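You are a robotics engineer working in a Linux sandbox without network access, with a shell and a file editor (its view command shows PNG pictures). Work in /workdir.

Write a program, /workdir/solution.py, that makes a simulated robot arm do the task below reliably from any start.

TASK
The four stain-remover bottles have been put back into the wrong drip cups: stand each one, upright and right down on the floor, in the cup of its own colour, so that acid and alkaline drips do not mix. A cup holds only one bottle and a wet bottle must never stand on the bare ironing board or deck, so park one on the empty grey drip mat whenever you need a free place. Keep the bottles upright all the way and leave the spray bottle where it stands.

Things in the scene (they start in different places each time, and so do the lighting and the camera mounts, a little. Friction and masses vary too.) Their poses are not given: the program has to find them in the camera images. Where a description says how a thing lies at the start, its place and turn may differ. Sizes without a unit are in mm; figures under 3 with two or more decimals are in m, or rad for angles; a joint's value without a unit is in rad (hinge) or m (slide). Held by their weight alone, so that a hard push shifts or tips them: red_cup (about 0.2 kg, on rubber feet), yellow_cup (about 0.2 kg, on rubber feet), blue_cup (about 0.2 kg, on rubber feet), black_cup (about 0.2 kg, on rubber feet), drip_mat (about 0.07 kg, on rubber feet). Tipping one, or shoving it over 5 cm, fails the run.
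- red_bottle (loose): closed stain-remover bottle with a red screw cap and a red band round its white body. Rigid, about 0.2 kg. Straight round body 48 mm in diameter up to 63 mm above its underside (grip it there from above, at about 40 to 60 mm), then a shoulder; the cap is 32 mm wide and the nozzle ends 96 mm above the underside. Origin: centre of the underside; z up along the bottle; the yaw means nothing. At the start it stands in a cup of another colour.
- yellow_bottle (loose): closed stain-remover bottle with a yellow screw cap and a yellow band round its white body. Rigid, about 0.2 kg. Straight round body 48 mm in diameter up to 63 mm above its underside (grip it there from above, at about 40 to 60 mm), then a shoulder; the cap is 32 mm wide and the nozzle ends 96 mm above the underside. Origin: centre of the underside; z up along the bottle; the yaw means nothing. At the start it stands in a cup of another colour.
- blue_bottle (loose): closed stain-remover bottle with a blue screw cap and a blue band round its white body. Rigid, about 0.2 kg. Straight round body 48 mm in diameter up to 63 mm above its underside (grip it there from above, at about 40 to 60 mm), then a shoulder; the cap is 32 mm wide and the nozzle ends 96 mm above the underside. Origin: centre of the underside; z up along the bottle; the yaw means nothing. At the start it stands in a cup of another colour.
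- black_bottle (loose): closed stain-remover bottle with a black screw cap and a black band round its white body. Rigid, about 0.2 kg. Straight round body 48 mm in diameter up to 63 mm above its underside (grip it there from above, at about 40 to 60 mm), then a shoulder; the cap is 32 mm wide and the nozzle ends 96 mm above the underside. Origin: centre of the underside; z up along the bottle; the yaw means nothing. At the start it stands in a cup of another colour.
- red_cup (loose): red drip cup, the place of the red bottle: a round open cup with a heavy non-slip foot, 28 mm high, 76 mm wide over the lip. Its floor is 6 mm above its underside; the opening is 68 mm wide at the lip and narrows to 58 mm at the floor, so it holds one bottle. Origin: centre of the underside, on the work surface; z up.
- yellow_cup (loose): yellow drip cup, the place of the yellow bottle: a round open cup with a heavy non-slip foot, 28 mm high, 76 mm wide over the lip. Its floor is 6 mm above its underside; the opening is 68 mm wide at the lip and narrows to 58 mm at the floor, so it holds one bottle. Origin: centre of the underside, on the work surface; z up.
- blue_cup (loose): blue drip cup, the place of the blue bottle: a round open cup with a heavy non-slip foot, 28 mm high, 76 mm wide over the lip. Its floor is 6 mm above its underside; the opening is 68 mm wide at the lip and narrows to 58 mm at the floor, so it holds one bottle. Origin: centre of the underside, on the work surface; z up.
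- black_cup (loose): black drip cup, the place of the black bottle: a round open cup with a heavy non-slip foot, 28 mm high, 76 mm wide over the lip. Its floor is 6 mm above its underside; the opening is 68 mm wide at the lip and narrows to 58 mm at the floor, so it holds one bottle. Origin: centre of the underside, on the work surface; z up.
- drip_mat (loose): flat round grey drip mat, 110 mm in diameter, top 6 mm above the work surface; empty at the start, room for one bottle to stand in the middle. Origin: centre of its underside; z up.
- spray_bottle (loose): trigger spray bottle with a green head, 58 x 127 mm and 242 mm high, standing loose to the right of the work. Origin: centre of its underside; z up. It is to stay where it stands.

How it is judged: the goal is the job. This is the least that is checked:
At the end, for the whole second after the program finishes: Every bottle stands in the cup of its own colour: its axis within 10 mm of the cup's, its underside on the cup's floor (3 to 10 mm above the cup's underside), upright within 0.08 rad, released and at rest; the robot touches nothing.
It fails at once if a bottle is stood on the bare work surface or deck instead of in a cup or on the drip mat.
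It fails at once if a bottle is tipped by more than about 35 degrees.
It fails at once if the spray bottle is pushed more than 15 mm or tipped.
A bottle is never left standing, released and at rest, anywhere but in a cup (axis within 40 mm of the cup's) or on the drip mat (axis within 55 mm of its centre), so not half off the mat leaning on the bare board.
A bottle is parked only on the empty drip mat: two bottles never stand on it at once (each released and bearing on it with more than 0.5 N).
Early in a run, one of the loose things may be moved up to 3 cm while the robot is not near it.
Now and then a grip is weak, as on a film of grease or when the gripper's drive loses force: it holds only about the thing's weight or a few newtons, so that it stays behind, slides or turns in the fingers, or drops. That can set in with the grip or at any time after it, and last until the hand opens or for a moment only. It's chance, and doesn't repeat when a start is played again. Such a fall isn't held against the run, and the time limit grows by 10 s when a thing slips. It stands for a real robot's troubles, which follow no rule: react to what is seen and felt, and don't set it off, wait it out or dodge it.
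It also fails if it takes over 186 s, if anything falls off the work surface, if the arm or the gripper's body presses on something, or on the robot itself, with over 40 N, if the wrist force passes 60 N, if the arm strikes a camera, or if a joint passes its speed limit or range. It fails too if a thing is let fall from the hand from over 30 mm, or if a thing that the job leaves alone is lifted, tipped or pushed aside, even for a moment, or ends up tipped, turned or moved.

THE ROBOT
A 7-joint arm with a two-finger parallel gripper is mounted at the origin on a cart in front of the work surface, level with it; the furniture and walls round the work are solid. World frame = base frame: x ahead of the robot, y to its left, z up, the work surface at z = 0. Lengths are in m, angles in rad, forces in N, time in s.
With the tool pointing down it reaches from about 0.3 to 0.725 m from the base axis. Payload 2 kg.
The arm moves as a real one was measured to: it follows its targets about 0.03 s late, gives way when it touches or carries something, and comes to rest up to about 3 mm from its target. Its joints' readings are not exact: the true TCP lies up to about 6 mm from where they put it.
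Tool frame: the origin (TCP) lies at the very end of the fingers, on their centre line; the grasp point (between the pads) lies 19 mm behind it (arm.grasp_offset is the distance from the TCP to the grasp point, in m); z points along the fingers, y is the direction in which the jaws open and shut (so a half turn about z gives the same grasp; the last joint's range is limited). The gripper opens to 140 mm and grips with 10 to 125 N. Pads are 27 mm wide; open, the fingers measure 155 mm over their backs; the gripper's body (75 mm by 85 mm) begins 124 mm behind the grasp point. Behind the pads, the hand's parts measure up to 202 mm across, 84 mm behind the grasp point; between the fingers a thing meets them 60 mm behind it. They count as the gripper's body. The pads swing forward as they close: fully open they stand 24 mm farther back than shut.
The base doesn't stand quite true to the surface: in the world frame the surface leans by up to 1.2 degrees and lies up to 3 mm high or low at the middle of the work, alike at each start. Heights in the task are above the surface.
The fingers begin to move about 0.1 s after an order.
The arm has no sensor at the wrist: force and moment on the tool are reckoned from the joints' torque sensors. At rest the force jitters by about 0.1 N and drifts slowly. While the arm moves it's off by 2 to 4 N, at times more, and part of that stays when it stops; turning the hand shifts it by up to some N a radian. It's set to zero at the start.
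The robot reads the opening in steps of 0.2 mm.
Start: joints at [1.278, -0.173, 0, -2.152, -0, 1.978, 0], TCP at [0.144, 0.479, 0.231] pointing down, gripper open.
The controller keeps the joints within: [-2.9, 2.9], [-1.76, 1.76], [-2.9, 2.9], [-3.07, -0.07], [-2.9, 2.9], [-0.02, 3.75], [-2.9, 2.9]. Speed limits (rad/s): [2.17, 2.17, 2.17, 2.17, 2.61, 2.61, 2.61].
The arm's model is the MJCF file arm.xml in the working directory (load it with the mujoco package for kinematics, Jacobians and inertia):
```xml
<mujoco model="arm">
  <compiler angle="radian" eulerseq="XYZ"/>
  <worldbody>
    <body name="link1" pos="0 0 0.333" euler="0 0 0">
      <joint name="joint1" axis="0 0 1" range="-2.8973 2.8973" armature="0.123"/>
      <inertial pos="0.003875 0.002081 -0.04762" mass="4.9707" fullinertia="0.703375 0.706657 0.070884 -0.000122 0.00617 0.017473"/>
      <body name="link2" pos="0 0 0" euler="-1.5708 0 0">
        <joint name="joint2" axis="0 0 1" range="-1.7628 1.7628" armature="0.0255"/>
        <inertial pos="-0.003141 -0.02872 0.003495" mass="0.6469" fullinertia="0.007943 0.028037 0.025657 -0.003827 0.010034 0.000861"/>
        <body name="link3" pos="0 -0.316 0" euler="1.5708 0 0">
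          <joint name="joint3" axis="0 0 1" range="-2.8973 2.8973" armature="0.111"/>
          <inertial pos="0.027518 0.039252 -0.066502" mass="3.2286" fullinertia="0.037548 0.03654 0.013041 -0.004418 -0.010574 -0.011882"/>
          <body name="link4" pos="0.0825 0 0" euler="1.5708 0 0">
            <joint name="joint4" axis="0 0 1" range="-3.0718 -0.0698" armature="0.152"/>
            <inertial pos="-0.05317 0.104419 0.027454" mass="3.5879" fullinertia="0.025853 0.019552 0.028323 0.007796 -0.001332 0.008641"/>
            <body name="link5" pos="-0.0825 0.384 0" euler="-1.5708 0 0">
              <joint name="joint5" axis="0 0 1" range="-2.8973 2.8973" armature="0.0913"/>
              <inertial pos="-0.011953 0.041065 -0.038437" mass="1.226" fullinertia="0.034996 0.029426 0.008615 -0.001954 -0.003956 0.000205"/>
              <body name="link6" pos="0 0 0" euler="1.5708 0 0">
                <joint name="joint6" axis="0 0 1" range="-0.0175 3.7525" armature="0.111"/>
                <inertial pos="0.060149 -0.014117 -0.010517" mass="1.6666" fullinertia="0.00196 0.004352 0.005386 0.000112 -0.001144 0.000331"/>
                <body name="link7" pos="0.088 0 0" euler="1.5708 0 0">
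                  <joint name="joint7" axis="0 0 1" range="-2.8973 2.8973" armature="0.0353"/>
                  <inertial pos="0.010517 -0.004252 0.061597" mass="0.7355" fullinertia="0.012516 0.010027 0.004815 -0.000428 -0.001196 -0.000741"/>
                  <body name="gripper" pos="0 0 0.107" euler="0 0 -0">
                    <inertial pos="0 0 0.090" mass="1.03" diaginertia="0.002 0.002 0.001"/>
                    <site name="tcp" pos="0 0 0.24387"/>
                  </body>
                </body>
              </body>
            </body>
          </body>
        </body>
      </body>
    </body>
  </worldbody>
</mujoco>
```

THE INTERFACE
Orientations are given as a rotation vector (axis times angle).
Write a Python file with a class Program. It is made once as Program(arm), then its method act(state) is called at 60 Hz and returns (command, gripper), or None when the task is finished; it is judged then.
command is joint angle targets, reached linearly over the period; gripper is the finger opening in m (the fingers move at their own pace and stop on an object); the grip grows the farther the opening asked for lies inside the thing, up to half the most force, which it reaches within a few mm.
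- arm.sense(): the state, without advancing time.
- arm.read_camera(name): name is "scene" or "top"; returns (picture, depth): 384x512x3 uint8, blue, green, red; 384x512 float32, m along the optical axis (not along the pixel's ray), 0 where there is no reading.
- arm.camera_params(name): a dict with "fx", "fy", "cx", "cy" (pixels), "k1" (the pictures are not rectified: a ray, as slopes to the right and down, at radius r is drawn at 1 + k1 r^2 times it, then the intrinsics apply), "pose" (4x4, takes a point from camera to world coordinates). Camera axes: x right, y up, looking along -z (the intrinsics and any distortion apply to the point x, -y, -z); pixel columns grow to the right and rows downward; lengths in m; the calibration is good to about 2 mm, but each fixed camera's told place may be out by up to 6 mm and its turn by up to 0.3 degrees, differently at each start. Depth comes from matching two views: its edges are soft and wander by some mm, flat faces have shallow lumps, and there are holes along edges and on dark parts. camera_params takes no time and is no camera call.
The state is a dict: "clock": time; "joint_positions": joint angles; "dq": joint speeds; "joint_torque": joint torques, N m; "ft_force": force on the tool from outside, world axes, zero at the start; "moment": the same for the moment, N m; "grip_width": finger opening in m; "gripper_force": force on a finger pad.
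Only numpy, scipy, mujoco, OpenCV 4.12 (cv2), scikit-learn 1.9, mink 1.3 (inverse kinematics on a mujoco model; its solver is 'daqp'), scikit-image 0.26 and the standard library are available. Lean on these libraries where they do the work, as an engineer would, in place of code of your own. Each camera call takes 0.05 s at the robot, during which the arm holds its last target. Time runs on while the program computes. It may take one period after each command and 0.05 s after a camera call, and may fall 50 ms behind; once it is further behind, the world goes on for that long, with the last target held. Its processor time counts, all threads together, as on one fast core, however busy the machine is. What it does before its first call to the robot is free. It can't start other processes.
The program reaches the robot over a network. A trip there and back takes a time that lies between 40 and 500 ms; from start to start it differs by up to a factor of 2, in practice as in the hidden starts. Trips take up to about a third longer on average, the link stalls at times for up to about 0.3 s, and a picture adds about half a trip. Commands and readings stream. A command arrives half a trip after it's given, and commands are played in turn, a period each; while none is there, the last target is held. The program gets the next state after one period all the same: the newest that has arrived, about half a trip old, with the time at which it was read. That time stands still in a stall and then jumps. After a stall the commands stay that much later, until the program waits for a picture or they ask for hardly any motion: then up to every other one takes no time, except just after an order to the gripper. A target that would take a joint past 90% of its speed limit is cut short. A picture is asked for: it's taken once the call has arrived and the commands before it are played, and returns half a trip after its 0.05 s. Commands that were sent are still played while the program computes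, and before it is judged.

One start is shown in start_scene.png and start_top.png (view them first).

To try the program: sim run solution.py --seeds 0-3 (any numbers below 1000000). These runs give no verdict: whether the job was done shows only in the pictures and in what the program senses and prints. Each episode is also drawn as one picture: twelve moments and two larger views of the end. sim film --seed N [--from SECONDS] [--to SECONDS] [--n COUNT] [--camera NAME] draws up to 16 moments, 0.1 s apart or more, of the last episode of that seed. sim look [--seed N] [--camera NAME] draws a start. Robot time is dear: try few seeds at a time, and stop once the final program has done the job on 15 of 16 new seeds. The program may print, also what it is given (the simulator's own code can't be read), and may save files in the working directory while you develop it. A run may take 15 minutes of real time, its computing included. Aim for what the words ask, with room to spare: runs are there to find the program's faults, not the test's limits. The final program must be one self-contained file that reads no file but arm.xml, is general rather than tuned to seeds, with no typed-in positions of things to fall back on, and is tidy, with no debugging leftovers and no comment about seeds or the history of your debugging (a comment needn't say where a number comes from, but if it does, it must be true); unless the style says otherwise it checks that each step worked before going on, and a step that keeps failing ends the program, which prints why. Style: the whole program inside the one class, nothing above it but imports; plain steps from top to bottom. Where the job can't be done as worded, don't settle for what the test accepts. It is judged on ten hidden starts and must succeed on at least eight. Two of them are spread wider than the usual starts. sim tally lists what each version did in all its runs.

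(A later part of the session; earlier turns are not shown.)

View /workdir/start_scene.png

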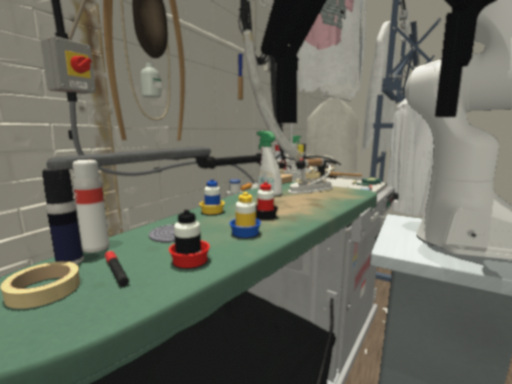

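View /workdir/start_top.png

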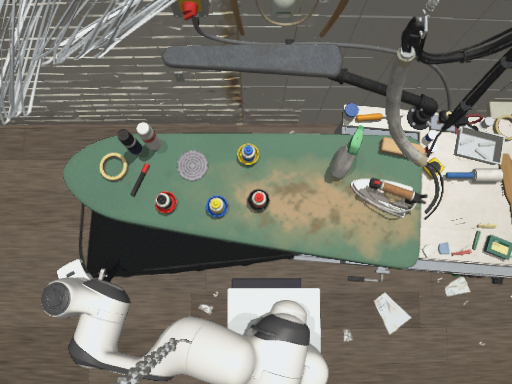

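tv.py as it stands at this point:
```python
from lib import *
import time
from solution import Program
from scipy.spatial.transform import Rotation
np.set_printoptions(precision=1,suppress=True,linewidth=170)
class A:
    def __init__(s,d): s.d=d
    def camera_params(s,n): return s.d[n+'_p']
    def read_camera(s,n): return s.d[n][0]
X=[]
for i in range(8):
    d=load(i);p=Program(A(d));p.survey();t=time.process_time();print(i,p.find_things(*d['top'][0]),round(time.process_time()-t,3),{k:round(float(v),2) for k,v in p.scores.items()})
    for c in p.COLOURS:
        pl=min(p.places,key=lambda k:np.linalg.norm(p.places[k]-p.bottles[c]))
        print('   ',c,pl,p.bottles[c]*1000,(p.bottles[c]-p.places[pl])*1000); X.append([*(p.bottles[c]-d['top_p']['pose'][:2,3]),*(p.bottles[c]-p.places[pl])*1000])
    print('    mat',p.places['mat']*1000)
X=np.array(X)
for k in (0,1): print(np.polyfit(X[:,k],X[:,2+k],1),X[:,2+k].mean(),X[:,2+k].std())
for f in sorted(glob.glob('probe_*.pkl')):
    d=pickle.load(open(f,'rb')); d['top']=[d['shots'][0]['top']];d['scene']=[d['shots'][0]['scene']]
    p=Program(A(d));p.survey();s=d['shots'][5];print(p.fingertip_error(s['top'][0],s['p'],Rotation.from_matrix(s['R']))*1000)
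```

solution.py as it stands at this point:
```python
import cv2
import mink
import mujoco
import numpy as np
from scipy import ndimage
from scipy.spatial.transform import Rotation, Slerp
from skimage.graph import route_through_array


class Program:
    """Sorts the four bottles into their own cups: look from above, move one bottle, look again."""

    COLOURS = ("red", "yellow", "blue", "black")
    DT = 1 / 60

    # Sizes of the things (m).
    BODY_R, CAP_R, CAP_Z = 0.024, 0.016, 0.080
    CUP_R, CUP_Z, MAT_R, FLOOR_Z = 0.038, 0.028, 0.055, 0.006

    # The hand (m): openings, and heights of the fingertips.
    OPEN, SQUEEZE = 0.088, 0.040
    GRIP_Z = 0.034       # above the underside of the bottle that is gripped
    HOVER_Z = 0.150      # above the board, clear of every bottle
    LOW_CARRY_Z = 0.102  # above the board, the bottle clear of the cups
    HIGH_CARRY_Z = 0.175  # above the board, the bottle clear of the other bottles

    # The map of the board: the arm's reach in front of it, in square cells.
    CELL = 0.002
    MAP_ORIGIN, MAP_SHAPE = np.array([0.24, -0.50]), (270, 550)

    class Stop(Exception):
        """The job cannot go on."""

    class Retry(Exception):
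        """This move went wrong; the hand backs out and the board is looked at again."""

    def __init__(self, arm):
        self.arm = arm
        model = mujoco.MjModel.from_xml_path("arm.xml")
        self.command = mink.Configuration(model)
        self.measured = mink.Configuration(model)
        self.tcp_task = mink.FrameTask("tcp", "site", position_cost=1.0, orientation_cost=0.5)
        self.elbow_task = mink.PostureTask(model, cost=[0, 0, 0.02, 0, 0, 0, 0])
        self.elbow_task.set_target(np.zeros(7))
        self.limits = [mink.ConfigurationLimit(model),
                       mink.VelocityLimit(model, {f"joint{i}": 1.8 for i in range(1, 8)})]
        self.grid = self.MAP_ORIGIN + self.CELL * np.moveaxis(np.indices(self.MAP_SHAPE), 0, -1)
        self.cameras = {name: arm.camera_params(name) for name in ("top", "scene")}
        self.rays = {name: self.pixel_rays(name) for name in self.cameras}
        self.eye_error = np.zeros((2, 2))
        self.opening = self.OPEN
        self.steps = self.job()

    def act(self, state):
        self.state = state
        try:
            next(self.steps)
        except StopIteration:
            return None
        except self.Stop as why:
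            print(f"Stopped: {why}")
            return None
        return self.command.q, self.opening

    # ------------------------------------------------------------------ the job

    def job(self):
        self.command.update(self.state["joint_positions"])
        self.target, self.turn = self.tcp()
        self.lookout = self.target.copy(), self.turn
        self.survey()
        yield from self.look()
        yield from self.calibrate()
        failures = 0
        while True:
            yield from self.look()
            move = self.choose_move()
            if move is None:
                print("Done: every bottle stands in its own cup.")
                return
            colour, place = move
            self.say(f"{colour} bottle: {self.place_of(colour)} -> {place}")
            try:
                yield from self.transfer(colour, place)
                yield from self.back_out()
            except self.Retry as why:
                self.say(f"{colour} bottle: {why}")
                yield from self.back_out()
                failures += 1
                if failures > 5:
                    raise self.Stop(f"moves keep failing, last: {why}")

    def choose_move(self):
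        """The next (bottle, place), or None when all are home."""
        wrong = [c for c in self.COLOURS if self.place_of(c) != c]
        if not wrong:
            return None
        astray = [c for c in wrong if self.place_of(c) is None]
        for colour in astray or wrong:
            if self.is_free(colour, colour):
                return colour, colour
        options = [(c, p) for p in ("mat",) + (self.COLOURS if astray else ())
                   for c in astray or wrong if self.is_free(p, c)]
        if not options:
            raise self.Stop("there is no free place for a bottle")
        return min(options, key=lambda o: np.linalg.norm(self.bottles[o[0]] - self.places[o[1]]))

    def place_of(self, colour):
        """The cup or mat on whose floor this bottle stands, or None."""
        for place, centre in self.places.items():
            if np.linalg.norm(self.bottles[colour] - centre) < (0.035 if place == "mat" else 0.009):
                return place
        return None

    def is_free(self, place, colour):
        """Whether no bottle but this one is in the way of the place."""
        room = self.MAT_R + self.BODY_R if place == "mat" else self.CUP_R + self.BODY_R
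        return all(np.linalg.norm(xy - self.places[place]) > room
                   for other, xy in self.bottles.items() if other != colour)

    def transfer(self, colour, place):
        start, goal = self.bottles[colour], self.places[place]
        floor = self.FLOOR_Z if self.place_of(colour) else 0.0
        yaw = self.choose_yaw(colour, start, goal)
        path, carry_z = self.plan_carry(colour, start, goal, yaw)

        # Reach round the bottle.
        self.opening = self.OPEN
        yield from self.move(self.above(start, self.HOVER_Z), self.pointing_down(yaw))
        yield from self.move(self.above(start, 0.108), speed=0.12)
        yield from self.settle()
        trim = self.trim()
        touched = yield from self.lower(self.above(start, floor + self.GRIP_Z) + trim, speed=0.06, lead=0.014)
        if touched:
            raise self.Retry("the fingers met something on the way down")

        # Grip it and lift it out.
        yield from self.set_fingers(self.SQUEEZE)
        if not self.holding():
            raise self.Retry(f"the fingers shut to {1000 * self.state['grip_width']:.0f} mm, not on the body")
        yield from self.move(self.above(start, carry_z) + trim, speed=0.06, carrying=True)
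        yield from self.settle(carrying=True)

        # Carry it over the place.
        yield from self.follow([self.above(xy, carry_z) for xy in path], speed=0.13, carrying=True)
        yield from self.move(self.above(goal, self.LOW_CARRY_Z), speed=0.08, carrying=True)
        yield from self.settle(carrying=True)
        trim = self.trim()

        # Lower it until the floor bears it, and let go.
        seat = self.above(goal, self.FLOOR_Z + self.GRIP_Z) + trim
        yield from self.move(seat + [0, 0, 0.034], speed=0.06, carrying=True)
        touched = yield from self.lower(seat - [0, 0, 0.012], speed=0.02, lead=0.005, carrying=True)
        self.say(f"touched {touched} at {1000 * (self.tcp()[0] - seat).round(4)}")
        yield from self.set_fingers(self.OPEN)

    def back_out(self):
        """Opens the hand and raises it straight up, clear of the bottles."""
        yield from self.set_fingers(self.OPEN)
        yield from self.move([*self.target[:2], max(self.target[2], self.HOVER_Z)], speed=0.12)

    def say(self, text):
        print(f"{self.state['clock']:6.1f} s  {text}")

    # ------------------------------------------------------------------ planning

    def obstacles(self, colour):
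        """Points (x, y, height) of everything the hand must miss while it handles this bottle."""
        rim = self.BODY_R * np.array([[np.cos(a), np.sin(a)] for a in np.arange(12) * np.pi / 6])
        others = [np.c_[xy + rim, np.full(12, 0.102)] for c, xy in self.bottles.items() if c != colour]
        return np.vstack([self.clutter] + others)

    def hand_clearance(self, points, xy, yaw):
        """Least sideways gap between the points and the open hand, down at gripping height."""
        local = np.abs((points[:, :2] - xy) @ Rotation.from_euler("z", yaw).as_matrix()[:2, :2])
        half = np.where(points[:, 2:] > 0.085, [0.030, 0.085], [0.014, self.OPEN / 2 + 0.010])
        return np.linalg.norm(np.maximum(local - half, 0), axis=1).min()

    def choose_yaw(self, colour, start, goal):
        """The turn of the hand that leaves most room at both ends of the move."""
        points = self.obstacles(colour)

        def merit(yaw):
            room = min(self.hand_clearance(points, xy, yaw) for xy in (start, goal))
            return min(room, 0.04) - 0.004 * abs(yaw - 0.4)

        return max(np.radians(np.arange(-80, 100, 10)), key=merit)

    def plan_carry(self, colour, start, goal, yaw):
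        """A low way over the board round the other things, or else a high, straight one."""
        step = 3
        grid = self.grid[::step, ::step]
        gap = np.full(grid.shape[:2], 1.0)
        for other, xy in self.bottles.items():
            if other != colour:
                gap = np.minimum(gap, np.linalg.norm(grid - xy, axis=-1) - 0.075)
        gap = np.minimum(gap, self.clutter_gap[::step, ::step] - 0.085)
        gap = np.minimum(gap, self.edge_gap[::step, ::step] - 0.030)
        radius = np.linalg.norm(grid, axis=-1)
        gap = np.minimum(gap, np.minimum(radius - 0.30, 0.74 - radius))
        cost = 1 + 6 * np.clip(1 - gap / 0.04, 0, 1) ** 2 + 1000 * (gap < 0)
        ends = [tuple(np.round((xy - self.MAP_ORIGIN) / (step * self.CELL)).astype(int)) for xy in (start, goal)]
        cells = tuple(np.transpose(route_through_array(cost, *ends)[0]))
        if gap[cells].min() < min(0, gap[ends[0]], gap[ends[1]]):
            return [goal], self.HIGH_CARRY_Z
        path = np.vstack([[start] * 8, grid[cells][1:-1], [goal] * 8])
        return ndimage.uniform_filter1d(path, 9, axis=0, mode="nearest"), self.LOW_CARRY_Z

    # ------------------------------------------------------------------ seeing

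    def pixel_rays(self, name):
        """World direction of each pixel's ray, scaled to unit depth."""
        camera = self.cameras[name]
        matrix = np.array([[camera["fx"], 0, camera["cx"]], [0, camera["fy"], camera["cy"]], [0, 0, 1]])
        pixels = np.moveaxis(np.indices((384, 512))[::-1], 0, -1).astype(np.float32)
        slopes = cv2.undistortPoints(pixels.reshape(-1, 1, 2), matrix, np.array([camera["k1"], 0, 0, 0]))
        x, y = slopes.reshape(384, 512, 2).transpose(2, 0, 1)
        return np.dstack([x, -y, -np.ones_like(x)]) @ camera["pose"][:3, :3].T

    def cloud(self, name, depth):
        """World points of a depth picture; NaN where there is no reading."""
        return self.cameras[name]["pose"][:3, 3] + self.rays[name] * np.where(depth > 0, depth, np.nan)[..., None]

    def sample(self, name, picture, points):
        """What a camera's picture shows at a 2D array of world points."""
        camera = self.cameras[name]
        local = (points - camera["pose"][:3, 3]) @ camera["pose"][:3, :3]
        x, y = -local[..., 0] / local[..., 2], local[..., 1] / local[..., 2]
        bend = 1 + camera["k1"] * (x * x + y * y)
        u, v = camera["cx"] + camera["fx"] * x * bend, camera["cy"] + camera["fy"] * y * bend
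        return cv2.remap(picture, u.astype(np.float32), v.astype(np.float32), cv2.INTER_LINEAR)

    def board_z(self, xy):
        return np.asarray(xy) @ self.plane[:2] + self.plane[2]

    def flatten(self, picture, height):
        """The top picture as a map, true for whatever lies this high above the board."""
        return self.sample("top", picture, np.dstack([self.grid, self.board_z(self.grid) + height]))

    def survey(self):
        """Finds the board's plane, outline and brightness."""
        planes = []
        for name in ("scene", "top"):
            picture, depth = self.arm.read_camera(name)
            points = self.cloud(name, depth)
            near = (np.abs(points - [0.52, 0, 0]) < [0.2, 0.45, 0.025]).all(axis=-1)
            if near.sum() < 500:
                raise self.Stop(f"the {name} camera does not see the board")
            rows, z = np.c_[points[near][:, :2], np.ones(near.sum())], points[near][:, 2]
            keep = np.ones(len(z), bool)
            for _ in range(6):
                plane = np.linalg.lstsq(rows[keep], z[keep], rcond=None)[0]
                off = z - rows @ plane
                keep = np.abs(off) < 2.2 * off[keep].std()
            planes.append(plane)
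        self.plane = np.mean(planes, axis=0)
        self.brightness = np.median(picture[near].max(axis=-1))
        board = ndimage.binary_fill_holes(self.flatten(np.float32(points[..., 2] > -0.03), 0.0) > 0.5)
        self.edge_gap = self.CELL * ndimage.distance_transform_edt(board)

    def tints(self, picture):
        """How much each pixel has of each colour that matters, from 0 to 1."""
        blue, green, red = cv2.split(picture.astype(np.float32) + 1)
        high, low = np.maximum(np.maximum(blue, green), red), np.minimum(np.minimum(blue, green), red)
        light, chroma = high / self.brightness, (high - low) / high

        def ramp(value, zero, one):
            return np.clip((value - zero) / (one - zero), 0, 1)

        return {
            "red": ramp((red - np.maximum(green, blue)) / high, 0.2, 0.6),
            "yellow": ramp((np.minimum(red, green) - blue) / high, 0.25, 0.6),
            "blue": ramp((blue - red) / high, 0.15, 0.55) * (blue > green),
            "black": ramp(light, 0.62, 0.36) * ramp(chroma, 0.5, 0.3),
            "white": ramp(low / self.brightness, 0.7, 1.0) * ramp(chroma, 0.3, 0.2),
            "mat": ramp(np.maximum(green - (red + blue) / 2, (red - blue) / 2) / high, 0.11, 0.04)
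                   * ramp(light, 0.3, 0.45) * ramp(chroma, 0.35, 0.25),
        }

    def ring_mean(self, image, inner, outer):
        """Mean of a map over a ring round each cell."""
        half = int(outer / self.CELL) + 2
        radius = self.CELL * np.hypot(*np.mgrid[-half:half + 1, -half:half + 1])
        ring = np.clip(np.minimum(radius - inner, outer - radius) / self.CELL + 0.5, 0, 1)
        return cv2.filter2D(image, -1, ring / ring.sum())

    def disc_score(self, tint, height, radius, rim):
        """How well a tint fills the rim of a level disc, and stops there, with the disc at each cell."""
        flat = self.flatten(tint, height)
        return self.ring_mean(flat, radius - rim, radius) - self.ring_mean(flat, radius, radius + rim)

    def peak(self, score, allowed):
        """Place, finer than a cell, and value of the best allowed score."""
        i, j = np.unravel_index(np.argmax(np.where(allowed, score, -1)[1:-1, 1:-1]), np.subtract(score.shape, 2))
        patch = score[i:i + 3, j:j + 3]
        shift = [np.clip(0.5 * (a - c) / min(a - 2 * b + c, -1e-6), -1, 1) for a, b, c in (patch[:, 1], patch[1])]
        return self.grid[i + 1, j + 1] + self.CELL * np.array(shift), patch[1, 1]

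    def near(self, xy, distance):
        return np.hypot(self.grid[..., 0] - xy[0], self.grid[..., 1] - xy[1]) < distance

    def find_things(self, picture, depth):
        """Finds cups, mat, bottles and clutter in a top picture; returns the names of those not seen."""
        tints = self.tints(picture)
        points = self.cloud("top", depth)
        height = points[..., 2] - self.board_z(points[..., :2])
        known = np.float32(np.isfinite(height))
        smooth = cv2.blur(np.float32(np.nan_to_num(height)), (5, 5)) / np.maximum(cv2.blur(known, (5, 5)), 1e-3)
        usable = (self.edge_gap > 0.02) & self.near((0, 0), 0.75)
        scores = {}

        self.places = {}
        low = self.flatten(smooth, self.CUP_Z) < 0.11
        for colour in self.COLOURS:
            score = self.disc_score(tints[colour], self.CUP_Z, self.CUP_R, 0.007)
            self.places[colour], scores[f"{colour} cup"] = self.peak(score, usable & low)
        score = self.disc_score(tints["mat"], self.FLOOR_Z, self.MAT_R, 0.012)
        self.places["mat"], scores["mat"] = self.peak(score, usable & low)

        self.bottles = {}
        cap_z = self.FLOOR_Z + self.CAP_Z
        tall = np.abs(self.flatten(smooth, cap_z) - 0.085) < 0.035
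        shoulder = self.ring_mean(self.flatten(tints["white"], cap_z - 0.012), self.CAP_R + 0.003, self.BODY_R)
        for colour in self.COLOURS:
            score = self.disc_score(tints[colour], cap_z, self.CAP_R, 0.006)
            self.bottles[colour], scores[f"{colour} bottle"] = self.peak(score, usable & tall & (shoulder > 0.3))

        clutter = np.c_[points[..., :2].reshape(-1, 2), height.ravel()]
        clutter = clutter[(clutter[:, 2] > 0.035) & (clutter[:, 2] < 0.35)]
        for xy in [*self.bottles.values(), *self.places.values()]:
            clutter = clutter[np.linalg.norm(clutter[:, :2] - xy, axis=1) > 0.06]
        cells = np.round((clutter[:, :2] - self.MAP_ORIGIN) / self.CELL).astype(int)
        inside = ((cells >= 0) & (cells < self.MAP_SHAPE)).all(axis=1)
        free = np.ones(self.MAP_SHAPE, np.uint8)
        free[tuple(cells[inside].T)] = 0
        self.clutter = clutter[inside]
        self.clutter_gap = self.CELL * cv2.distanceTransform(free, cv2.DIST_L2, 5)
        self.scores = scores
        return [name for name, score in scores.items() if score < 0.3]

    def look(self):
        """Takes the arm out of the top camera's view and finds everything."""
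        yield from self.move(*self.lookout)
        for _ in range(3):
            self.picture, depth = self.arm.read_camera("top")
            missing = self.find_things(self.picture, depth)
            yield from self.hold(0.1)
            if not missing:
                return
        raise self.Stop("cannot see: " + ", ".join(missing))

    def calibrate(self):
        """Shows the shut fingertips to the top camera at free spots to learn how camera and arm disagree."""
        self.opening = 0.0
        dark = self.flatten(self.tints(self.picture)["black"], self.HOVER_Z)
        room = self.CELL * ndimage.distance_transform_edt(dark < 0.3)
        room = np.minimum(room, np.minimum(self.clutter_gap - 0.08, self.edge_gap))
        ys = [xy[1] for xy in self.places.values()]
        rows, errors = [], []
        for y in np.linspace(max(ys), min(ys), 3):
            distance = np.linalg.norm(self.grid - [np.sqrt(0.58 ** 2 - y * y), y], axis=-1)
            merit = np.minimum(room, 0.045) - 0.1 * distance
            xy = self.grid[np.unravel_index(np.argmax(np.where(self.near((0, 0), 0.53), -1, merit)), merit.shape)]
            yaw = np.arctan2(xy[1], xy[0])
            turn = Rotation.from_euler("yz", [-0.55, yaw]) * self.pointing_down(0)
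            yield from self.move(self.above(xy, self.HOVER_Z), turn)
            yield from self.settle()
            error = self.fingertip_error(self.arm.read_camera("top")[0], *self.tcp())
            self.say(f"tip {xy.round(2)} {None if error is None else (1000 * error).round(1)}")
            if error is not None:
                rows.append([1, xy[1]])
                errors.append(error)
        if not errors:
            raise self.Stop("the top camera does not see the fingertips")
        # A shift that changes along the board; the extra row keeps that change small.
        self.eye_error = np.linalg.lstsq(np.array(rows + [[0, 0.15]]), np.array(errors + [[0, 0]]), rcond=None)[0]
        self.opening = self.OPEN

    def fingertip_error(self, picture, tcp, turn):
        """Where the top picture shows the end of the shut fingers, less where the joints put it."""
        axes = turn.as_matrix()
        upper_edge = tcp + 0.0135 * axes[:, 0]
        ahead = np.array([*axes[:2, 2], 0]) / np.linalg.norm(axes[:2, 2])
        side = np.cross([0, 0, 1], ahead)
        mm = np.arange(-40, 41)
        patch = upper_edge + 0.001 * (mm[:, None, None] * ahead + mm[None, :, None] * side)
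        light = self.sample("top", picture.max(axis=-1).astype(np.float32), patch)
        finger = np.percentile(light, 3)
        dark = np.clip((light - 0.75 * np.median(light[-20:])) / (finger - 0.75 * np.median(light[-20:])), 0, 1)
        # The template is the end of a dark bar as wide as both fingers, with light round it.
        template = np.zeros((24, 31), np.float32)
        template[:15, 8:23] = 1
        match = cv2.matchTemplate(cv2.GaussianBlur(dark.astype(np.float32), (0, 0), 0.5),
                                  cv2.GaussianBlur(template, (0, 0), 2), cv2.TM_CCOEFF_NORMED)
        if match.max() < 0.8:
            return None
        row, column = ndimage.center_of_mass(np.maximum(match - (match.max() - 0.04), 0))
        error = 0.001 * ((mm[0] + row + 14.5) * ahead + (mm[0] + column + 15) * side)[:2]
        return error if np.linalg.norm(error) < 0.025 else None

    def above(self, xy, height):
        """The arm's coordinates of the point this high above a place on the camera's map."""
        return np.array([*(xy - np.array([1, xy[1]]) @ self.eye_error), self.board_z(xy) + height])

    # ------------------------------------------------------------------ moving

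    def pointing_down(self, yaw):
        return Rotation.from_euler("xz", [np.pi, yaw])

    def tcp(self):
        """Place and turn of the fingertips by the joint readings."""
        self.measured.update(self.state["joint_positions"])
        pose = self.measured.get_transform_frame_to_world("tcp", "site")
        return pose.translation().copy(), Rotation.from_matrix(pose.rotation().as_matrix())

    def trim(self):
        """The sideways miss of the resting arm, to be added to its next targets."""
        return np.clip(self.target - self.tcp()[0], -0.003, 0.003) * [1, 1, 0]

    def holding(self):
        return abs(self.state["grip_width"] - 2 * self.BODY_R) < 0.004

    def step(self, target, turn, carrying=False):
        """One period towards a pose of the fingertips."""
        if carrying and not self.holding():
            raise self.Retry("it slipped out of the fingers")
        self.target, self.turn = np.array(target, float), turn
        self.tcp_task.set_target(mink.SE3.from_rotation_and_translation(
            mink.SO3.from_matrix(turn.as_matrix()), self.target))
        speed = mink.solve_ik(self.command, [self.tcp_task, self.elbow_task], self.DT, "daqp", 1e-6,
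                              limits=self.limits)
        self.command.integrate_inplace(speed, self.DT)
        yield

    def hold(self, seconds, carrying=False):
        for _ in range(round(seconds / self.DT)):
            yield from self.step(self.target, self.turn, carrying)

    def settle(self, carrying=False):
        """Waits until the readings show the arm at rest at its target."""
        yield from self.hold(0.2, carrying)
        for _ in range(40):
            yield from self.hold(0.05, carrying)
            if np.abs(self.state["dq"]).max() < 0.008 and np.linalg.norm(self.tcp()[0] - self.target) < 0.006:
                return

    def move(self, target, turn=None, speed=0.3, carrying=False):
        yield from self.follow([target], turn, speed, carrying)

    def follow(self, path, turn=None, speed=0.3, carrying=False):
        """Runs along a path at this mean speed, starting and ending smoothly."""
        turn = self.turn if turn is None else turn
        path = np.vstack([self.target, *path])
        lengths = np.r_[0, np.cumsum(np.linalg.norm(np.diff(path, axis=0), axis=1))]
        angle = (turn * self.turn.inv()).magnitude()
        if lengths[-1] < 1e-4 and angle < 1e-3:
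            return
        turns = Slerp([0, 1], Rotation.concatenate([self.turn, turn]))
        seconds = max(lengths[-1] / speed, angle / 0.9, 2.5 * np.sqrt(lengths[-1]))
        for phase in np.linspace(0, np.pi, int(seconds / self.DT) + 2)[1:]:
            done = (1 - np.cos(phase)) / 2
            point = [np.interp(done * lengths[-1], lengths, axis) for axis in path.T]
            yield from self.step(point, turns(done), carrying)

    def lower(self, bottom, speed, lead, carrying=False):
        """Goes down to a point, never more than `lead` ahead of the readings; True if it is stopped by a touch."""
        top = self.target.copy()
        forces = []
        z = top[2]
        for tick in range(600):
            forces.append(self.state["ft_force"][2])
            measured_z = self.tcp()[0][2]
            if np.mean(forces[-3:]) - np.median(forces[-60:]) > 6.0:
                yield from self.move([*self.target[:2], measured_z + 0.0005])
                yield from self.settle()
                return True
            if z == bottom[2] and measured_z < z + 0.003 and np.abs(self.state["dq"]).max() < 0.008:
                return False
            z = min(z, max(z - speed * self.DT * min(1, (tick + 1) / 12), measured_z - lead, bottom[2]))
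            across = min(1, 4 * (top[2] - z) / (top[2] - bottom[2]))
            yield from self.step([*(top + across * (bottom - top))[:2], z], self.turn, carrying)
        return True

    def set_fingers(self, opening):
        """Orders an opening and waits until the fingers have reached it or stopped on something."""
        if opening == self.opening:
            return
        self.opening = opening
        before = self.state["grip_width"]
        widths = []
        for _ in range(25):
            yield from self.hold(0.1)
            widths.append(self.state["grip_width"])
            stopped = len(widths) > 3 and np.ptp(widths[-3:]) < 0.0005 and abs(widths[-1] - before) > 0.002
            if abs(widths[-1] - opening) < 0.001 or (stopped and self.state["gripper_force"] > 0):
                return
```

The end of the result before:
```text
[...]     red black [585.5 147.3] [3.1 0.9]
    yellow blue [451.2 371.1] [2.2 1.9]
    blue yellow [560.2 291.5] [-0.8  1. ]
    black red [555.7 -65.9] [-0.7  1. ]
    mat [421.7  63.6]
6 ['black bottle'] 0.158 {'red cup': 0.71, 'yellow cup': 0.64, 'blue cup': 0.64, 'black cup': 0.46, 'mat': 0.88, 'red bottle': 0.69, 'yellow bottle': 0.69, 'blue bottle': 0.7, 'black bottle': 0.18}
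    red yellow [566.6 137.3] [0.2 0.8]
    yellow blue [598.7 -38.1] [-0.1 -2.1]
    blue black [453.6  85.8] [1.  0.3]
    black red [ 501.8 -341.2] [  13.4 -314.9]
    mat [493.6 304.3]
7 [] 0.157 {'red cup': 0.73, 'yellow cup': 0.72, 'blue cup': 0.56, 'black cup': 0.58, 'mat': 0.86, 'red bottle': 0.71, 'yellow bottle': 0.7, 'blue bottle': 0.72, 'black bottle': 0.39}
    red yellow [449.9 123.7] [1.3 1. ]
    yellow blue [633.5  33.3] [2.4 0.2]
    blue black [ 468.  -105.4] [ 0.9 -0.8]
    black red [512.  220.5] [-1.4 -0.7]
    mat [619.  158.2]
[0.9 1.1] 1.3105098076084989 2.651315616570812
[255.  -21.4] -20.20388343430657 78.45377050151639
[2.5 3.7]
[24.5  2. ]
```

```bash
cd /workdir; cat > v5.py <<'E'
exec(open('tv.py').read().split('X=[]')[0])
rows=[]
for i in range(8):
    d=load(i);p=Program(A(d));p.survey();im=d['top'][0][0];p.find_things(*d['top'][0]); t=p.tints(im)
    r=[]
    for pl in ('black','red','yellow','blue'):
        g=np.arange(-50,50,.5)/1000; G=np.dstack(np.meshgrid(-g,-g,indexing='ij'))+p.places[pl]; G=np.dstack([G,p.board_z(G)+.028])
        a=p.sample('top',im,G); cv2.circle(a,(100,100),76,(255,0,255),1); r.append(a)
        b=cv2.cvtColor((255*p.sample('top',t[pl if pl!='red' else 'black'],G)).astype(np.uint8),8);cv2.circle(b,(100,100),76,(255,0,255),1); r.append(b)
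        if pl=='red': print(p.brightness,a[70:100,90:110].reshape(-1,3).mean(0), np.percentile(r[0].max(-1)[168:174,90:110],[10,90]))
    rows.append(np.hstack(r))
cv2.imwrite('a.png',np.vstack(rows))
E
python3 v5.py
```

View /workdir/a.png

View /workdir/b.png

```text
146.0 [45.9 46.5 47. ] [37. 54.]
152.0 [54.8 53.7 55.2] [49. 57.]
152.0 [52.1 52.6 53.8] [40.9 69.1]
147.0 [84.8 82.2 85.2] [43. 59.]
159.0 [56.2 55.5 56.7] [55. 72.]
154.0 [58.7 59.  62.5] [59. 62.]
149.0 [70.8 74.2 76. ] [59. 67.]
155.0 [66.7 66.3 67.3] [50. 95.]
```

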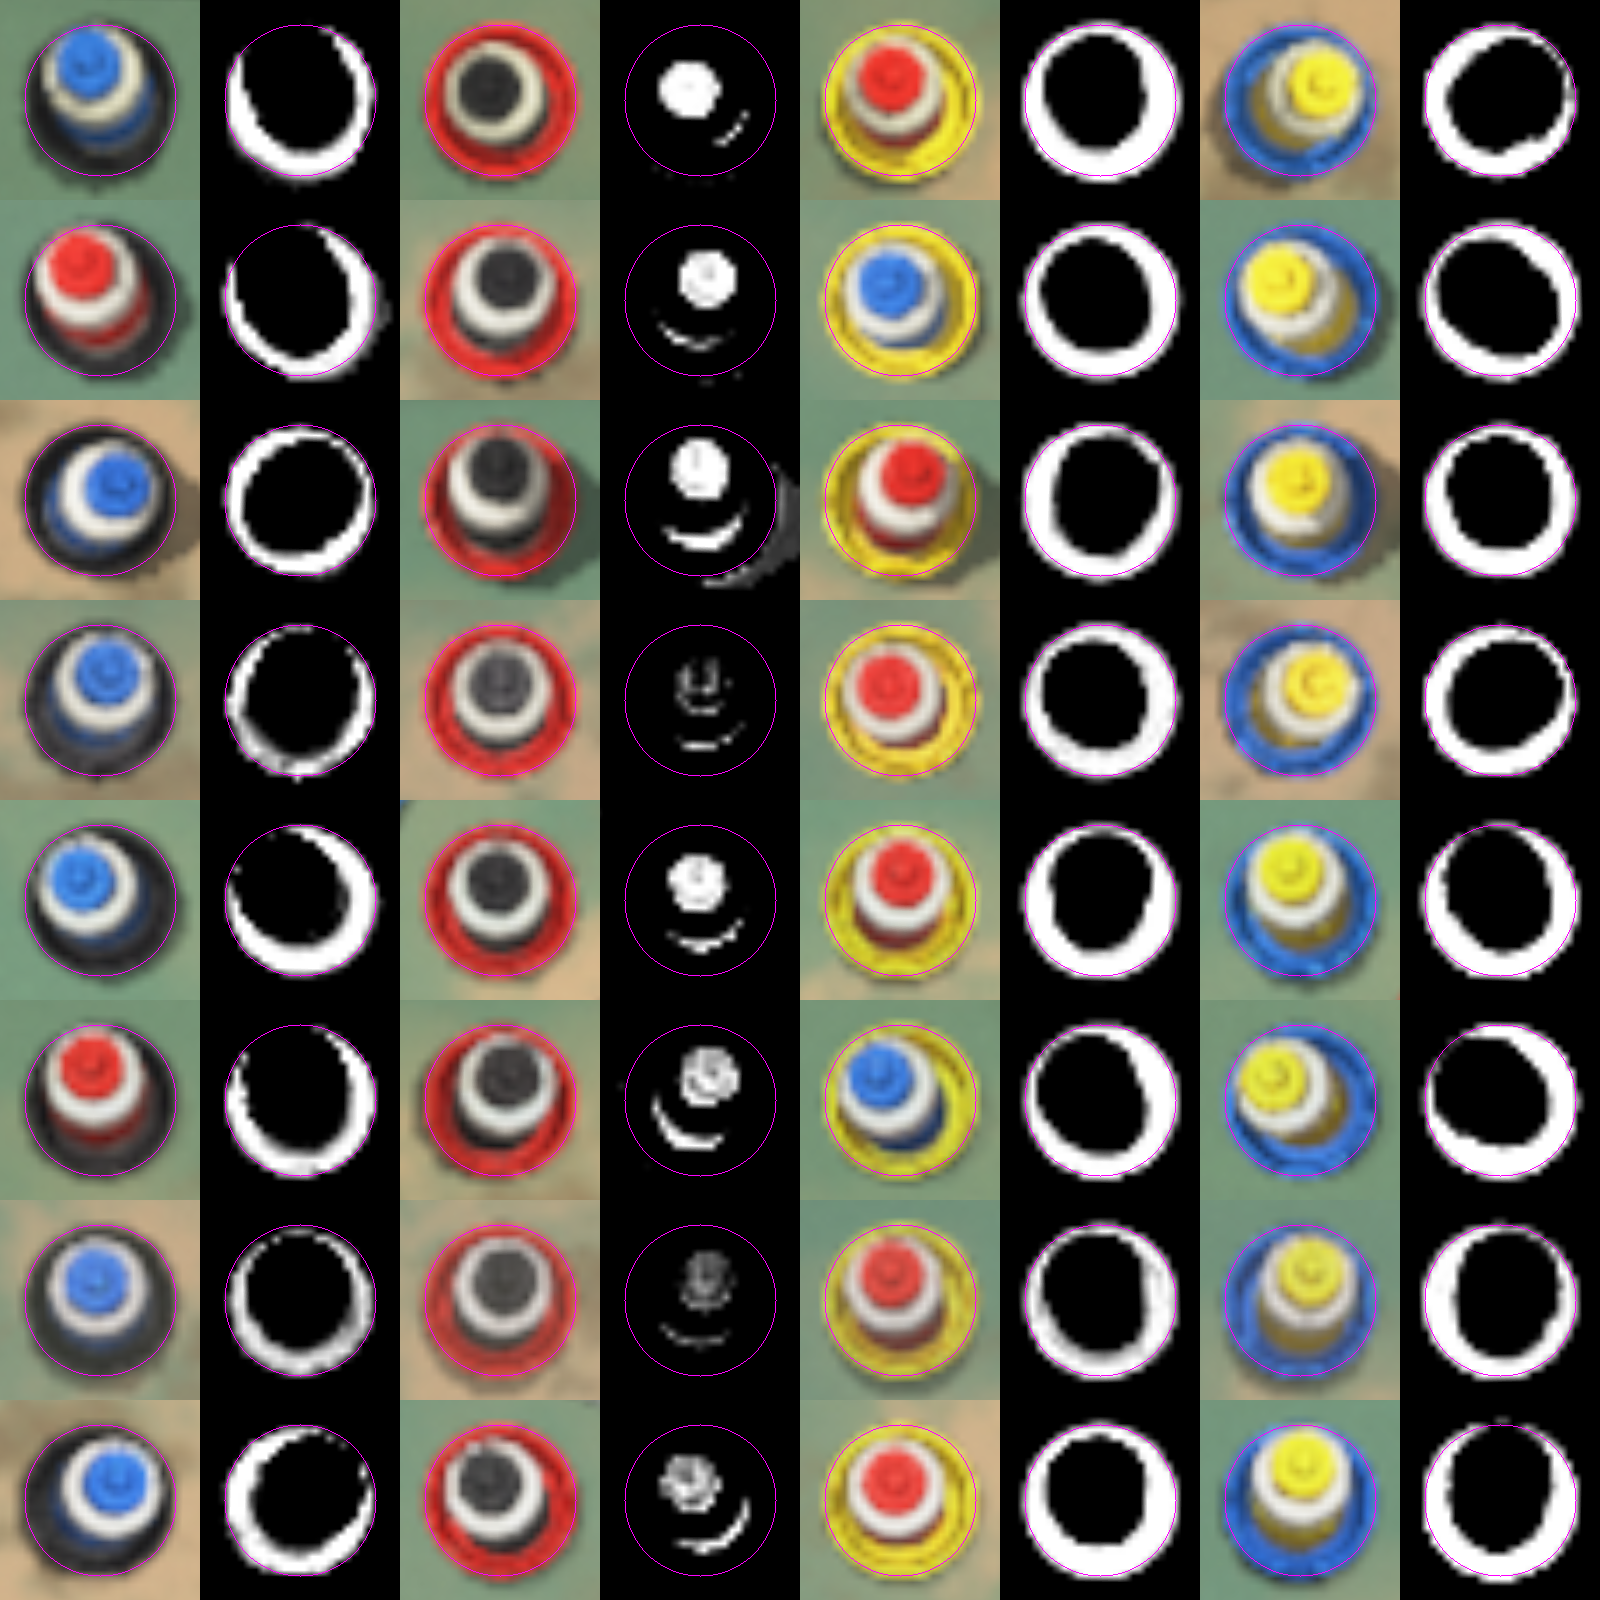

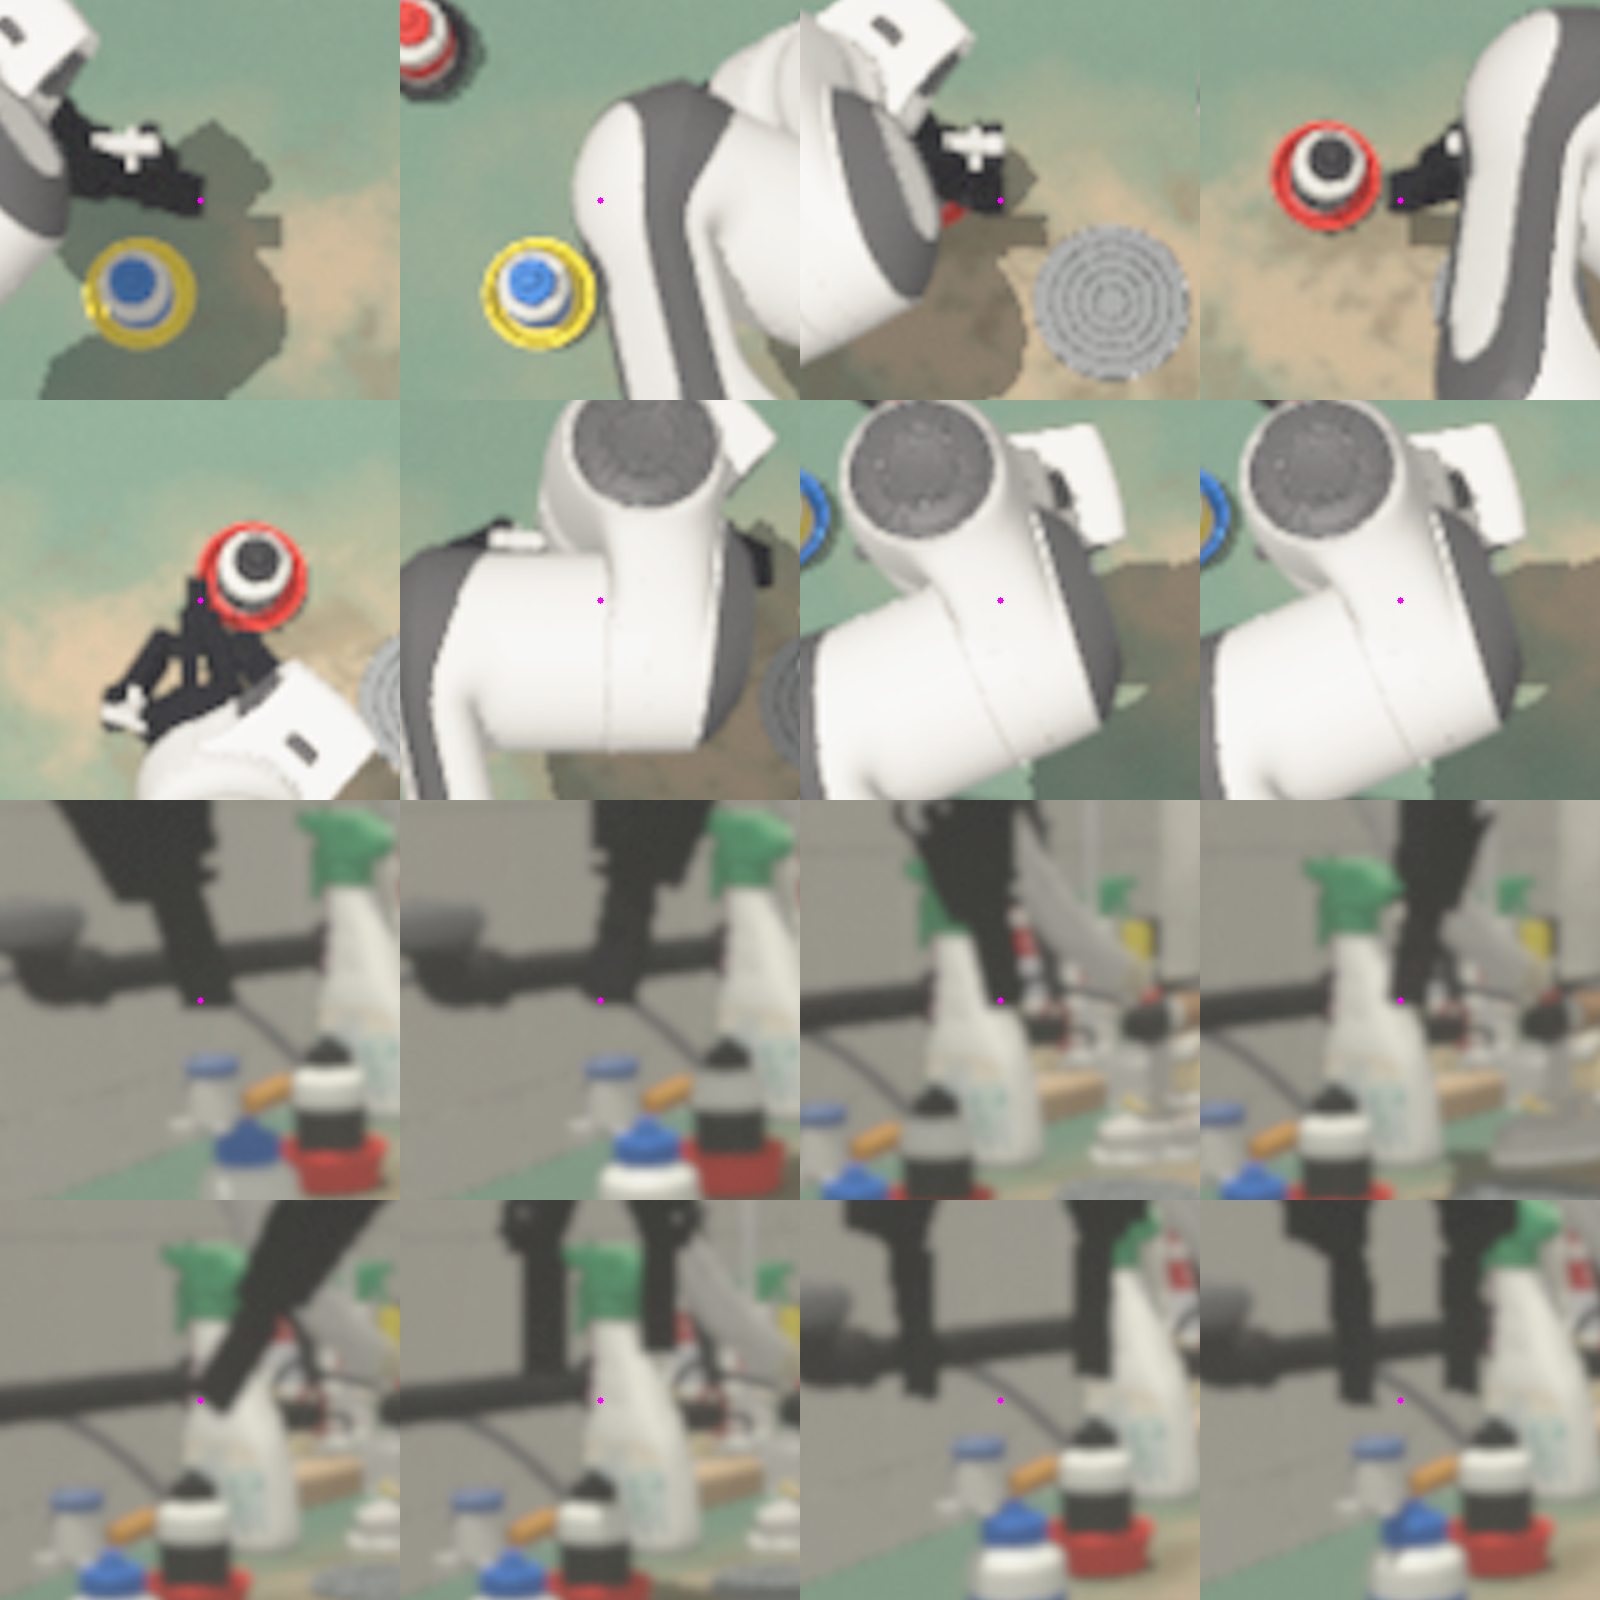

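```bash
cd /workdir; python3 - <<'E'
s=open('solution.py').read()
def rep(a,b):
    global s
    assert s.count(a)==1,a
    s=s.replace(a,b)
a=s.index('        blue, green, red = cv2.split'); b=s.index('    def ring_mean')
s=s[:a]+'''        blue, green, red = cv2.split((picture + np.float32(1)) / self.board_light)
        high, low = np.maximum(np.maximum(blue, green), red), np.minimum(np.minimum(blue, green), red)
        scale = np.maximum(high, 0.45)

        def ramp(value, zero, one):
            return np.clip((value - zero) / (one - zero), 0, 1)

        plain = ramp((high - low) / scale, 0.35, 0.2)
        grey = plain * ramp(np.maximum(green - (red + blue) / 2, (red - blue) / 2) / scale, 0.12, 0.05)
        return {
            "red": ramp((red - np.maximum(green, blue)) / scale, 0.2, 0.6),
            "yellow": ramp((np.minimum(red, green) - blue) / scale, 0.25, 0.6),
            "blue": ramp((blue - red) / scale, 0.15, 0.55) * (blue > green),
            "black": grey * ramp(high, 0.95, 0.6),
            "white": plain * ramp(low, 0.7, 1.0),
            "mat": grey * ramp(high, 0.3, 0.45),
        }

'''+s[b:]
rep('''        self.brightness = np.median(picture[near].max(axis=-1))
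''','''        darkest = picture.min(axis=-1)
        white = np.median(picture[(darkest > np.percentile(darkest, 90)) & (picture.max(axis=-1) < 250)], axis=0)
        self.board_light = np.float32(white * np.median((picture[near] / white).max(axis=-1)))
''')
rep("outline and brightness.","outline, and the colour and strength of the light on it.")
rep('''        for colour in self.COLOURS:
            score = self.disc_score(tints[colour], cap_z''','''        placed = np.any([self.near(xy, 0.06) for xy in self.places.values()], axis=0)
        allowed = usable & tall & (shoulder > 0.3) & (placed | (self.clutter_gap > 0.03))
        for colour in self.COLOURS:
            score = self.disc_score(tints[colour], cap_z''')
rep("self.peak(score, usable & tall & (shoulder > 0.3))","self.peak(score, allowed)")
rep('''        self.eye_error = np.zeros((2, 2))
''','''        self.eye_error = np.zeros((2, 2))
        self.clutter_gap = np.zeros(self.MAP_SHAPE)
''')
rep('''        dark = self.flatten(self.tints(self.picture)["black"], self.HOVER_Z)
        room = self.CELL * ndimage.distance_transform_edt(dark < 0.3)
''','''        tints = self.tints(self.picture)
        busy = self.flatten(np.max([tints[c] for c in self.COLOURS], axis=0), self.HOVER_Z)
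        room = self.CELL * ndimage.distance_transform_edt(busy < 0.5)
''')
rep('''        finger = np.percentile(light, 3)
        dark = np.clip((light - 0.75 * np.median(light[-20:])) / (finger - 0.75 * np.median(light[-20:])), 0, 1)
''','''        dark = -np.minimum(light, np.percentile(light[50:], 25))
''')
rep("cv2.matchTemplate(cv2.GaussianBlur(dark.astype(np.float32), (0, 0), 0.5),\n                                  cv2.GaussianBlur","cv2.matchTemplate(dark.astype(np.float32), cv2.GaussianBlur")
rep("return error if np.linalg.norm(error) < 0.025","return error if np.linalg.norm(error) < 0.022")
open('solution.py','w').write(s)
E
sed -i 's/print(p.fingertip_error(\(.*\))\*1000)/print(p.fingertip_error(\1))/; s/precision=1/precision=4/' tv.py; sed -i "s/print('    mat',p.places\['mat'\]\*1000)/print('    mat',p.places['mat']*1000,p.board_light)/" tv.py; python3 tv.py
cat > dev.py <<'E'
import sys, pickle, os, numpy as np
sys.path.insert(0,'/workdir')
ns={}; exec(open('/workdir/solution.py').read(),ns)
class Arm:
    def __init__(s,a,p): s.a=a; s.p=p; s.shots=[]
    def __getattr__(s,n): return getattr(s.a,n)
    def read_camera(s,n):
        r=s.a.read_camera(n); s.shots.append((s.p.state['clock'],n,r,s.p.state['joint_positions'])); return r
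class Program(ns['Program']):
    def __init__(s,arm):
        super().__init__(Arm(arm,s)); s.log=[]; s.prev=None; s.msgs=[]
    def find_things(s,*a):
        r=super().find_things(*a)
        cur={**{k+'_c':v for k,v in s.places.items()}}
        if s.prev:
            mv={k:((v-s.prev[k])*1000).round(1).tolist() for k,v in cur.items() if np.linalg.norm(v-s.prev[k])>.0025}
            if mv: s.say(f'   MOVED {mv}')
        s.prev=cur
        if getattr(s,'last',None) and s.last[0] in s.bottles:
            c,p=s.last; s.say(f'   placed off {((s.bottles[c]-s.places[p])*1000).round(1)} minscore {min(s.scores.items(),key=lambda k:k[1])}'); s.last=None
        return r
    def transfer(s,c,p):
        s.last=(c,p); yield from super().transfer(c,p)
    def choose_yaw(s,*a):
        y=super().choose_yaw(*a); s.yaw=y; return y
    def plan_carry(s,*a):
        r=super().plan_carry(*a); s.say(f'   yaw {np.degrees(s.yaw):.0f} carry {r[1]}'); return r
    def act(s,st):
        r=super().act(st)
        s.log.append(np.r_[st['clock'],s.target,s.tcp()[0],st['ft_force'],st['grip_width'],st['gripper_force'],s.opening,st['moment']])
        if r is None:
            k=int(s.cameras['top']['pose'][0,3]*1e6); print('log',k)
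            pickle.dump(dict(log=np.array(s.log),shots=s.arm.shots,top_p=s.cameras['top'],scene_p=s.cameras['scene']),open(f'/workdir/logs/{k}.pkl','wb'))
        return r
E
mkdir -p logs
```

```text
0 [] 0.138 {'red cup': 0.76, 'yellow cup': 0.67, 'blue cup': 0.69, 'black cup': 0.56, 'mat': 0.8, 'red bottle': 0.73, 'yellow bottle': 0.74, 'blue bottle': 0.72, 'black bottle': 0.73}
    red yellow [504.8859 150.5266] [1.164  1.2815]
    yellow blue [ 416.2971 -173.8086] [ 1.2138 -1.2101]
    blue black [641.5045 245.3084] [ 2.001  -1.1522]
    black red [403.6558 245.7906] [-0.4467 -1.3556]
    mat [580.1543 -83.1176] [136.4783 146.     147.9043]
1 [] 0.138 {'red cup': 0.72, 'yellow cup': 0.72, 'blue cup': 0.64, 'black cup': 0.57, 'mat': 0.86, 'red bottle': 0.71, 'yellow bottle': 0.72, 'blue bottle': 0.74, 'black bottle': 0.7}
    red black [632.5253 285.1024] [1.1717 0.1877]
    yellow blue [523.2268 368.2567] [-1.0244 -1.7623]
    blue yellow [455.481  197.8107] [-0.1988  0.2134]
    black red [538.0465 -41.4916] [0.2695 0.5035]
    mat [ 452.0589 -171.9394] [146.6195 152.     154.6903]
2 [] 0.138 {'red cup': 0.66, 'yellow cup': 0.67, 'blue cup': 0.72, 'black cup': 0.71, 'mat': 0.87, 'red bottle': 0.74, 'yellow bottle': 0.72, 'blue bottle': 0.76, 'black bottle': 0.72}
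    red yellow [599.674  -53.7658] [-0.5674 -2.2486]
    yellow blue [442.2939 107.905 ] [ 1.5685 -1.1373]
    blue black [ 443.8372 -186.3556] [-0.3957 -0.1555]
    black red [645.3129  93.796 ] [-0.3171 -1.6987]
    mat [452.5331 374.544 ] [144.2889 151.     154.3556]
3 [] 0.139 {'red cup': 0.74, 'yellow cup': 0.73, 'blue cup': 0.74, 'black cup': 0.66, 'mat': 0.86, 'red bottle': 0.7, 'yellow bottle': 0.68, 'blue bottle': 0.73, 'black bottle': 0.63}
    red yellow [430.3892 175.1029] [0.082  1.2843]
    yellow blue [ 446.6006 -165.6505] [0.629  0.6364]
    blue black [545.0399 -65.4139] [2.7773 1.1179]
    black red [487.6028  47.1061] [-1.0931  0.1202]
    mat [602.9385 245.6932] [142.8778 146.125  149.3722]
4 [] 0.14 {'red cup': 0.74, 'yellow cup': 0.68, 'blue cup': 0.63, 'black cup': 0.6, 'mat': 0.81, 'red bottle': 0.71, 'yellow bottle': 0.72, 'blue bottle': 0.73, 'black bottle': 0.71}
    red yellow [556.0754  -0.1357] [1.2273 1.2152]
    yellow blue [587.8113 198.3334] [ 1.8966 -1.0211]
    blue black [455.8626 277.5663] [2.0237 0.9342]
    black red [514.1429 116.1171] [-0.7233 -1.0524]
    mat [434.5479  21.2838] [151.8174 158.     160.0609]
5 [] 0.139 {'red cup': 0.7, 'yellow cup': 0.64, 'blue cup': 0.63, 'black cup': 0.6, 'mat': 0.84, 'red bottle': 0.7, 'yellow bottle': 0.7, 'blue bottle': 0.73, 'black bottle': 0.73}
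    red black [585.5163 147.294 ] [3.2004 1.0001]
    yellow blue [451.1191 371.1714] [2.1784 1.7362]
    blue yellow [560.2083 291.4755] [-0.7067  1.0342]
    black red [556.1278 -65.9351] [-0.3687  0.9618]
    mat [421.7551  63.7479] [146.     154.     153.3333]
6 [] 0.143 {'red cup': 0.71, 'yellow cup': 0.63, 'blue cup': 0.63, 'black cup': 0.66, 'mat': 0.88, 'red bottle': 0.69, 'yellow bottle': 0.69, 'blue bottle': 0.7, 'black bottle': 0.72}
    red yellow [566.5992 137.3444] [0.2055 0.7793]
    yellow blue [598.747  -38.0623] [-0.0868 -2.1078]
    blue black [453.633   85.7634] [1.8416 0.0515]
    black red [488.0851 -26.126 ] [-0.3158  0.1517]
    mat [493.7011 304.3232] [149.6478 149.     148.3522]
7 [] 0.139 {'red cup': 0.73, 'yellow cup': 0.72, 'blue cup': 0.56, 'black cup': 0.68, 'mat': 0.87, 'red bottle': 0.71, 'yellow bottle': 0.69, 'blue bottle': 0.73, 'black bottle': 0.7}
    red yellow [449.903  123.7443] [1.3446 1.0187]
    yellow blue [633.4462  33.3216] [2.1127 0.2365]
    blue black [ 467.9998 -105.4869] [ 0.798 -1.372]
    black red [512.6055 220.8509] [-0.8324 -0.3852]
    mat [619.1005 158.2198] [149.588  154.3047 157.    ]
[1.5118 0.2356] 0.644633065273962 1.1872381401184842
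[ 0.9198 -0.0974] -0.06857936127039471 1.1298323689477456
[0.0033 0.0038]
[0.0015 0.0027]
```

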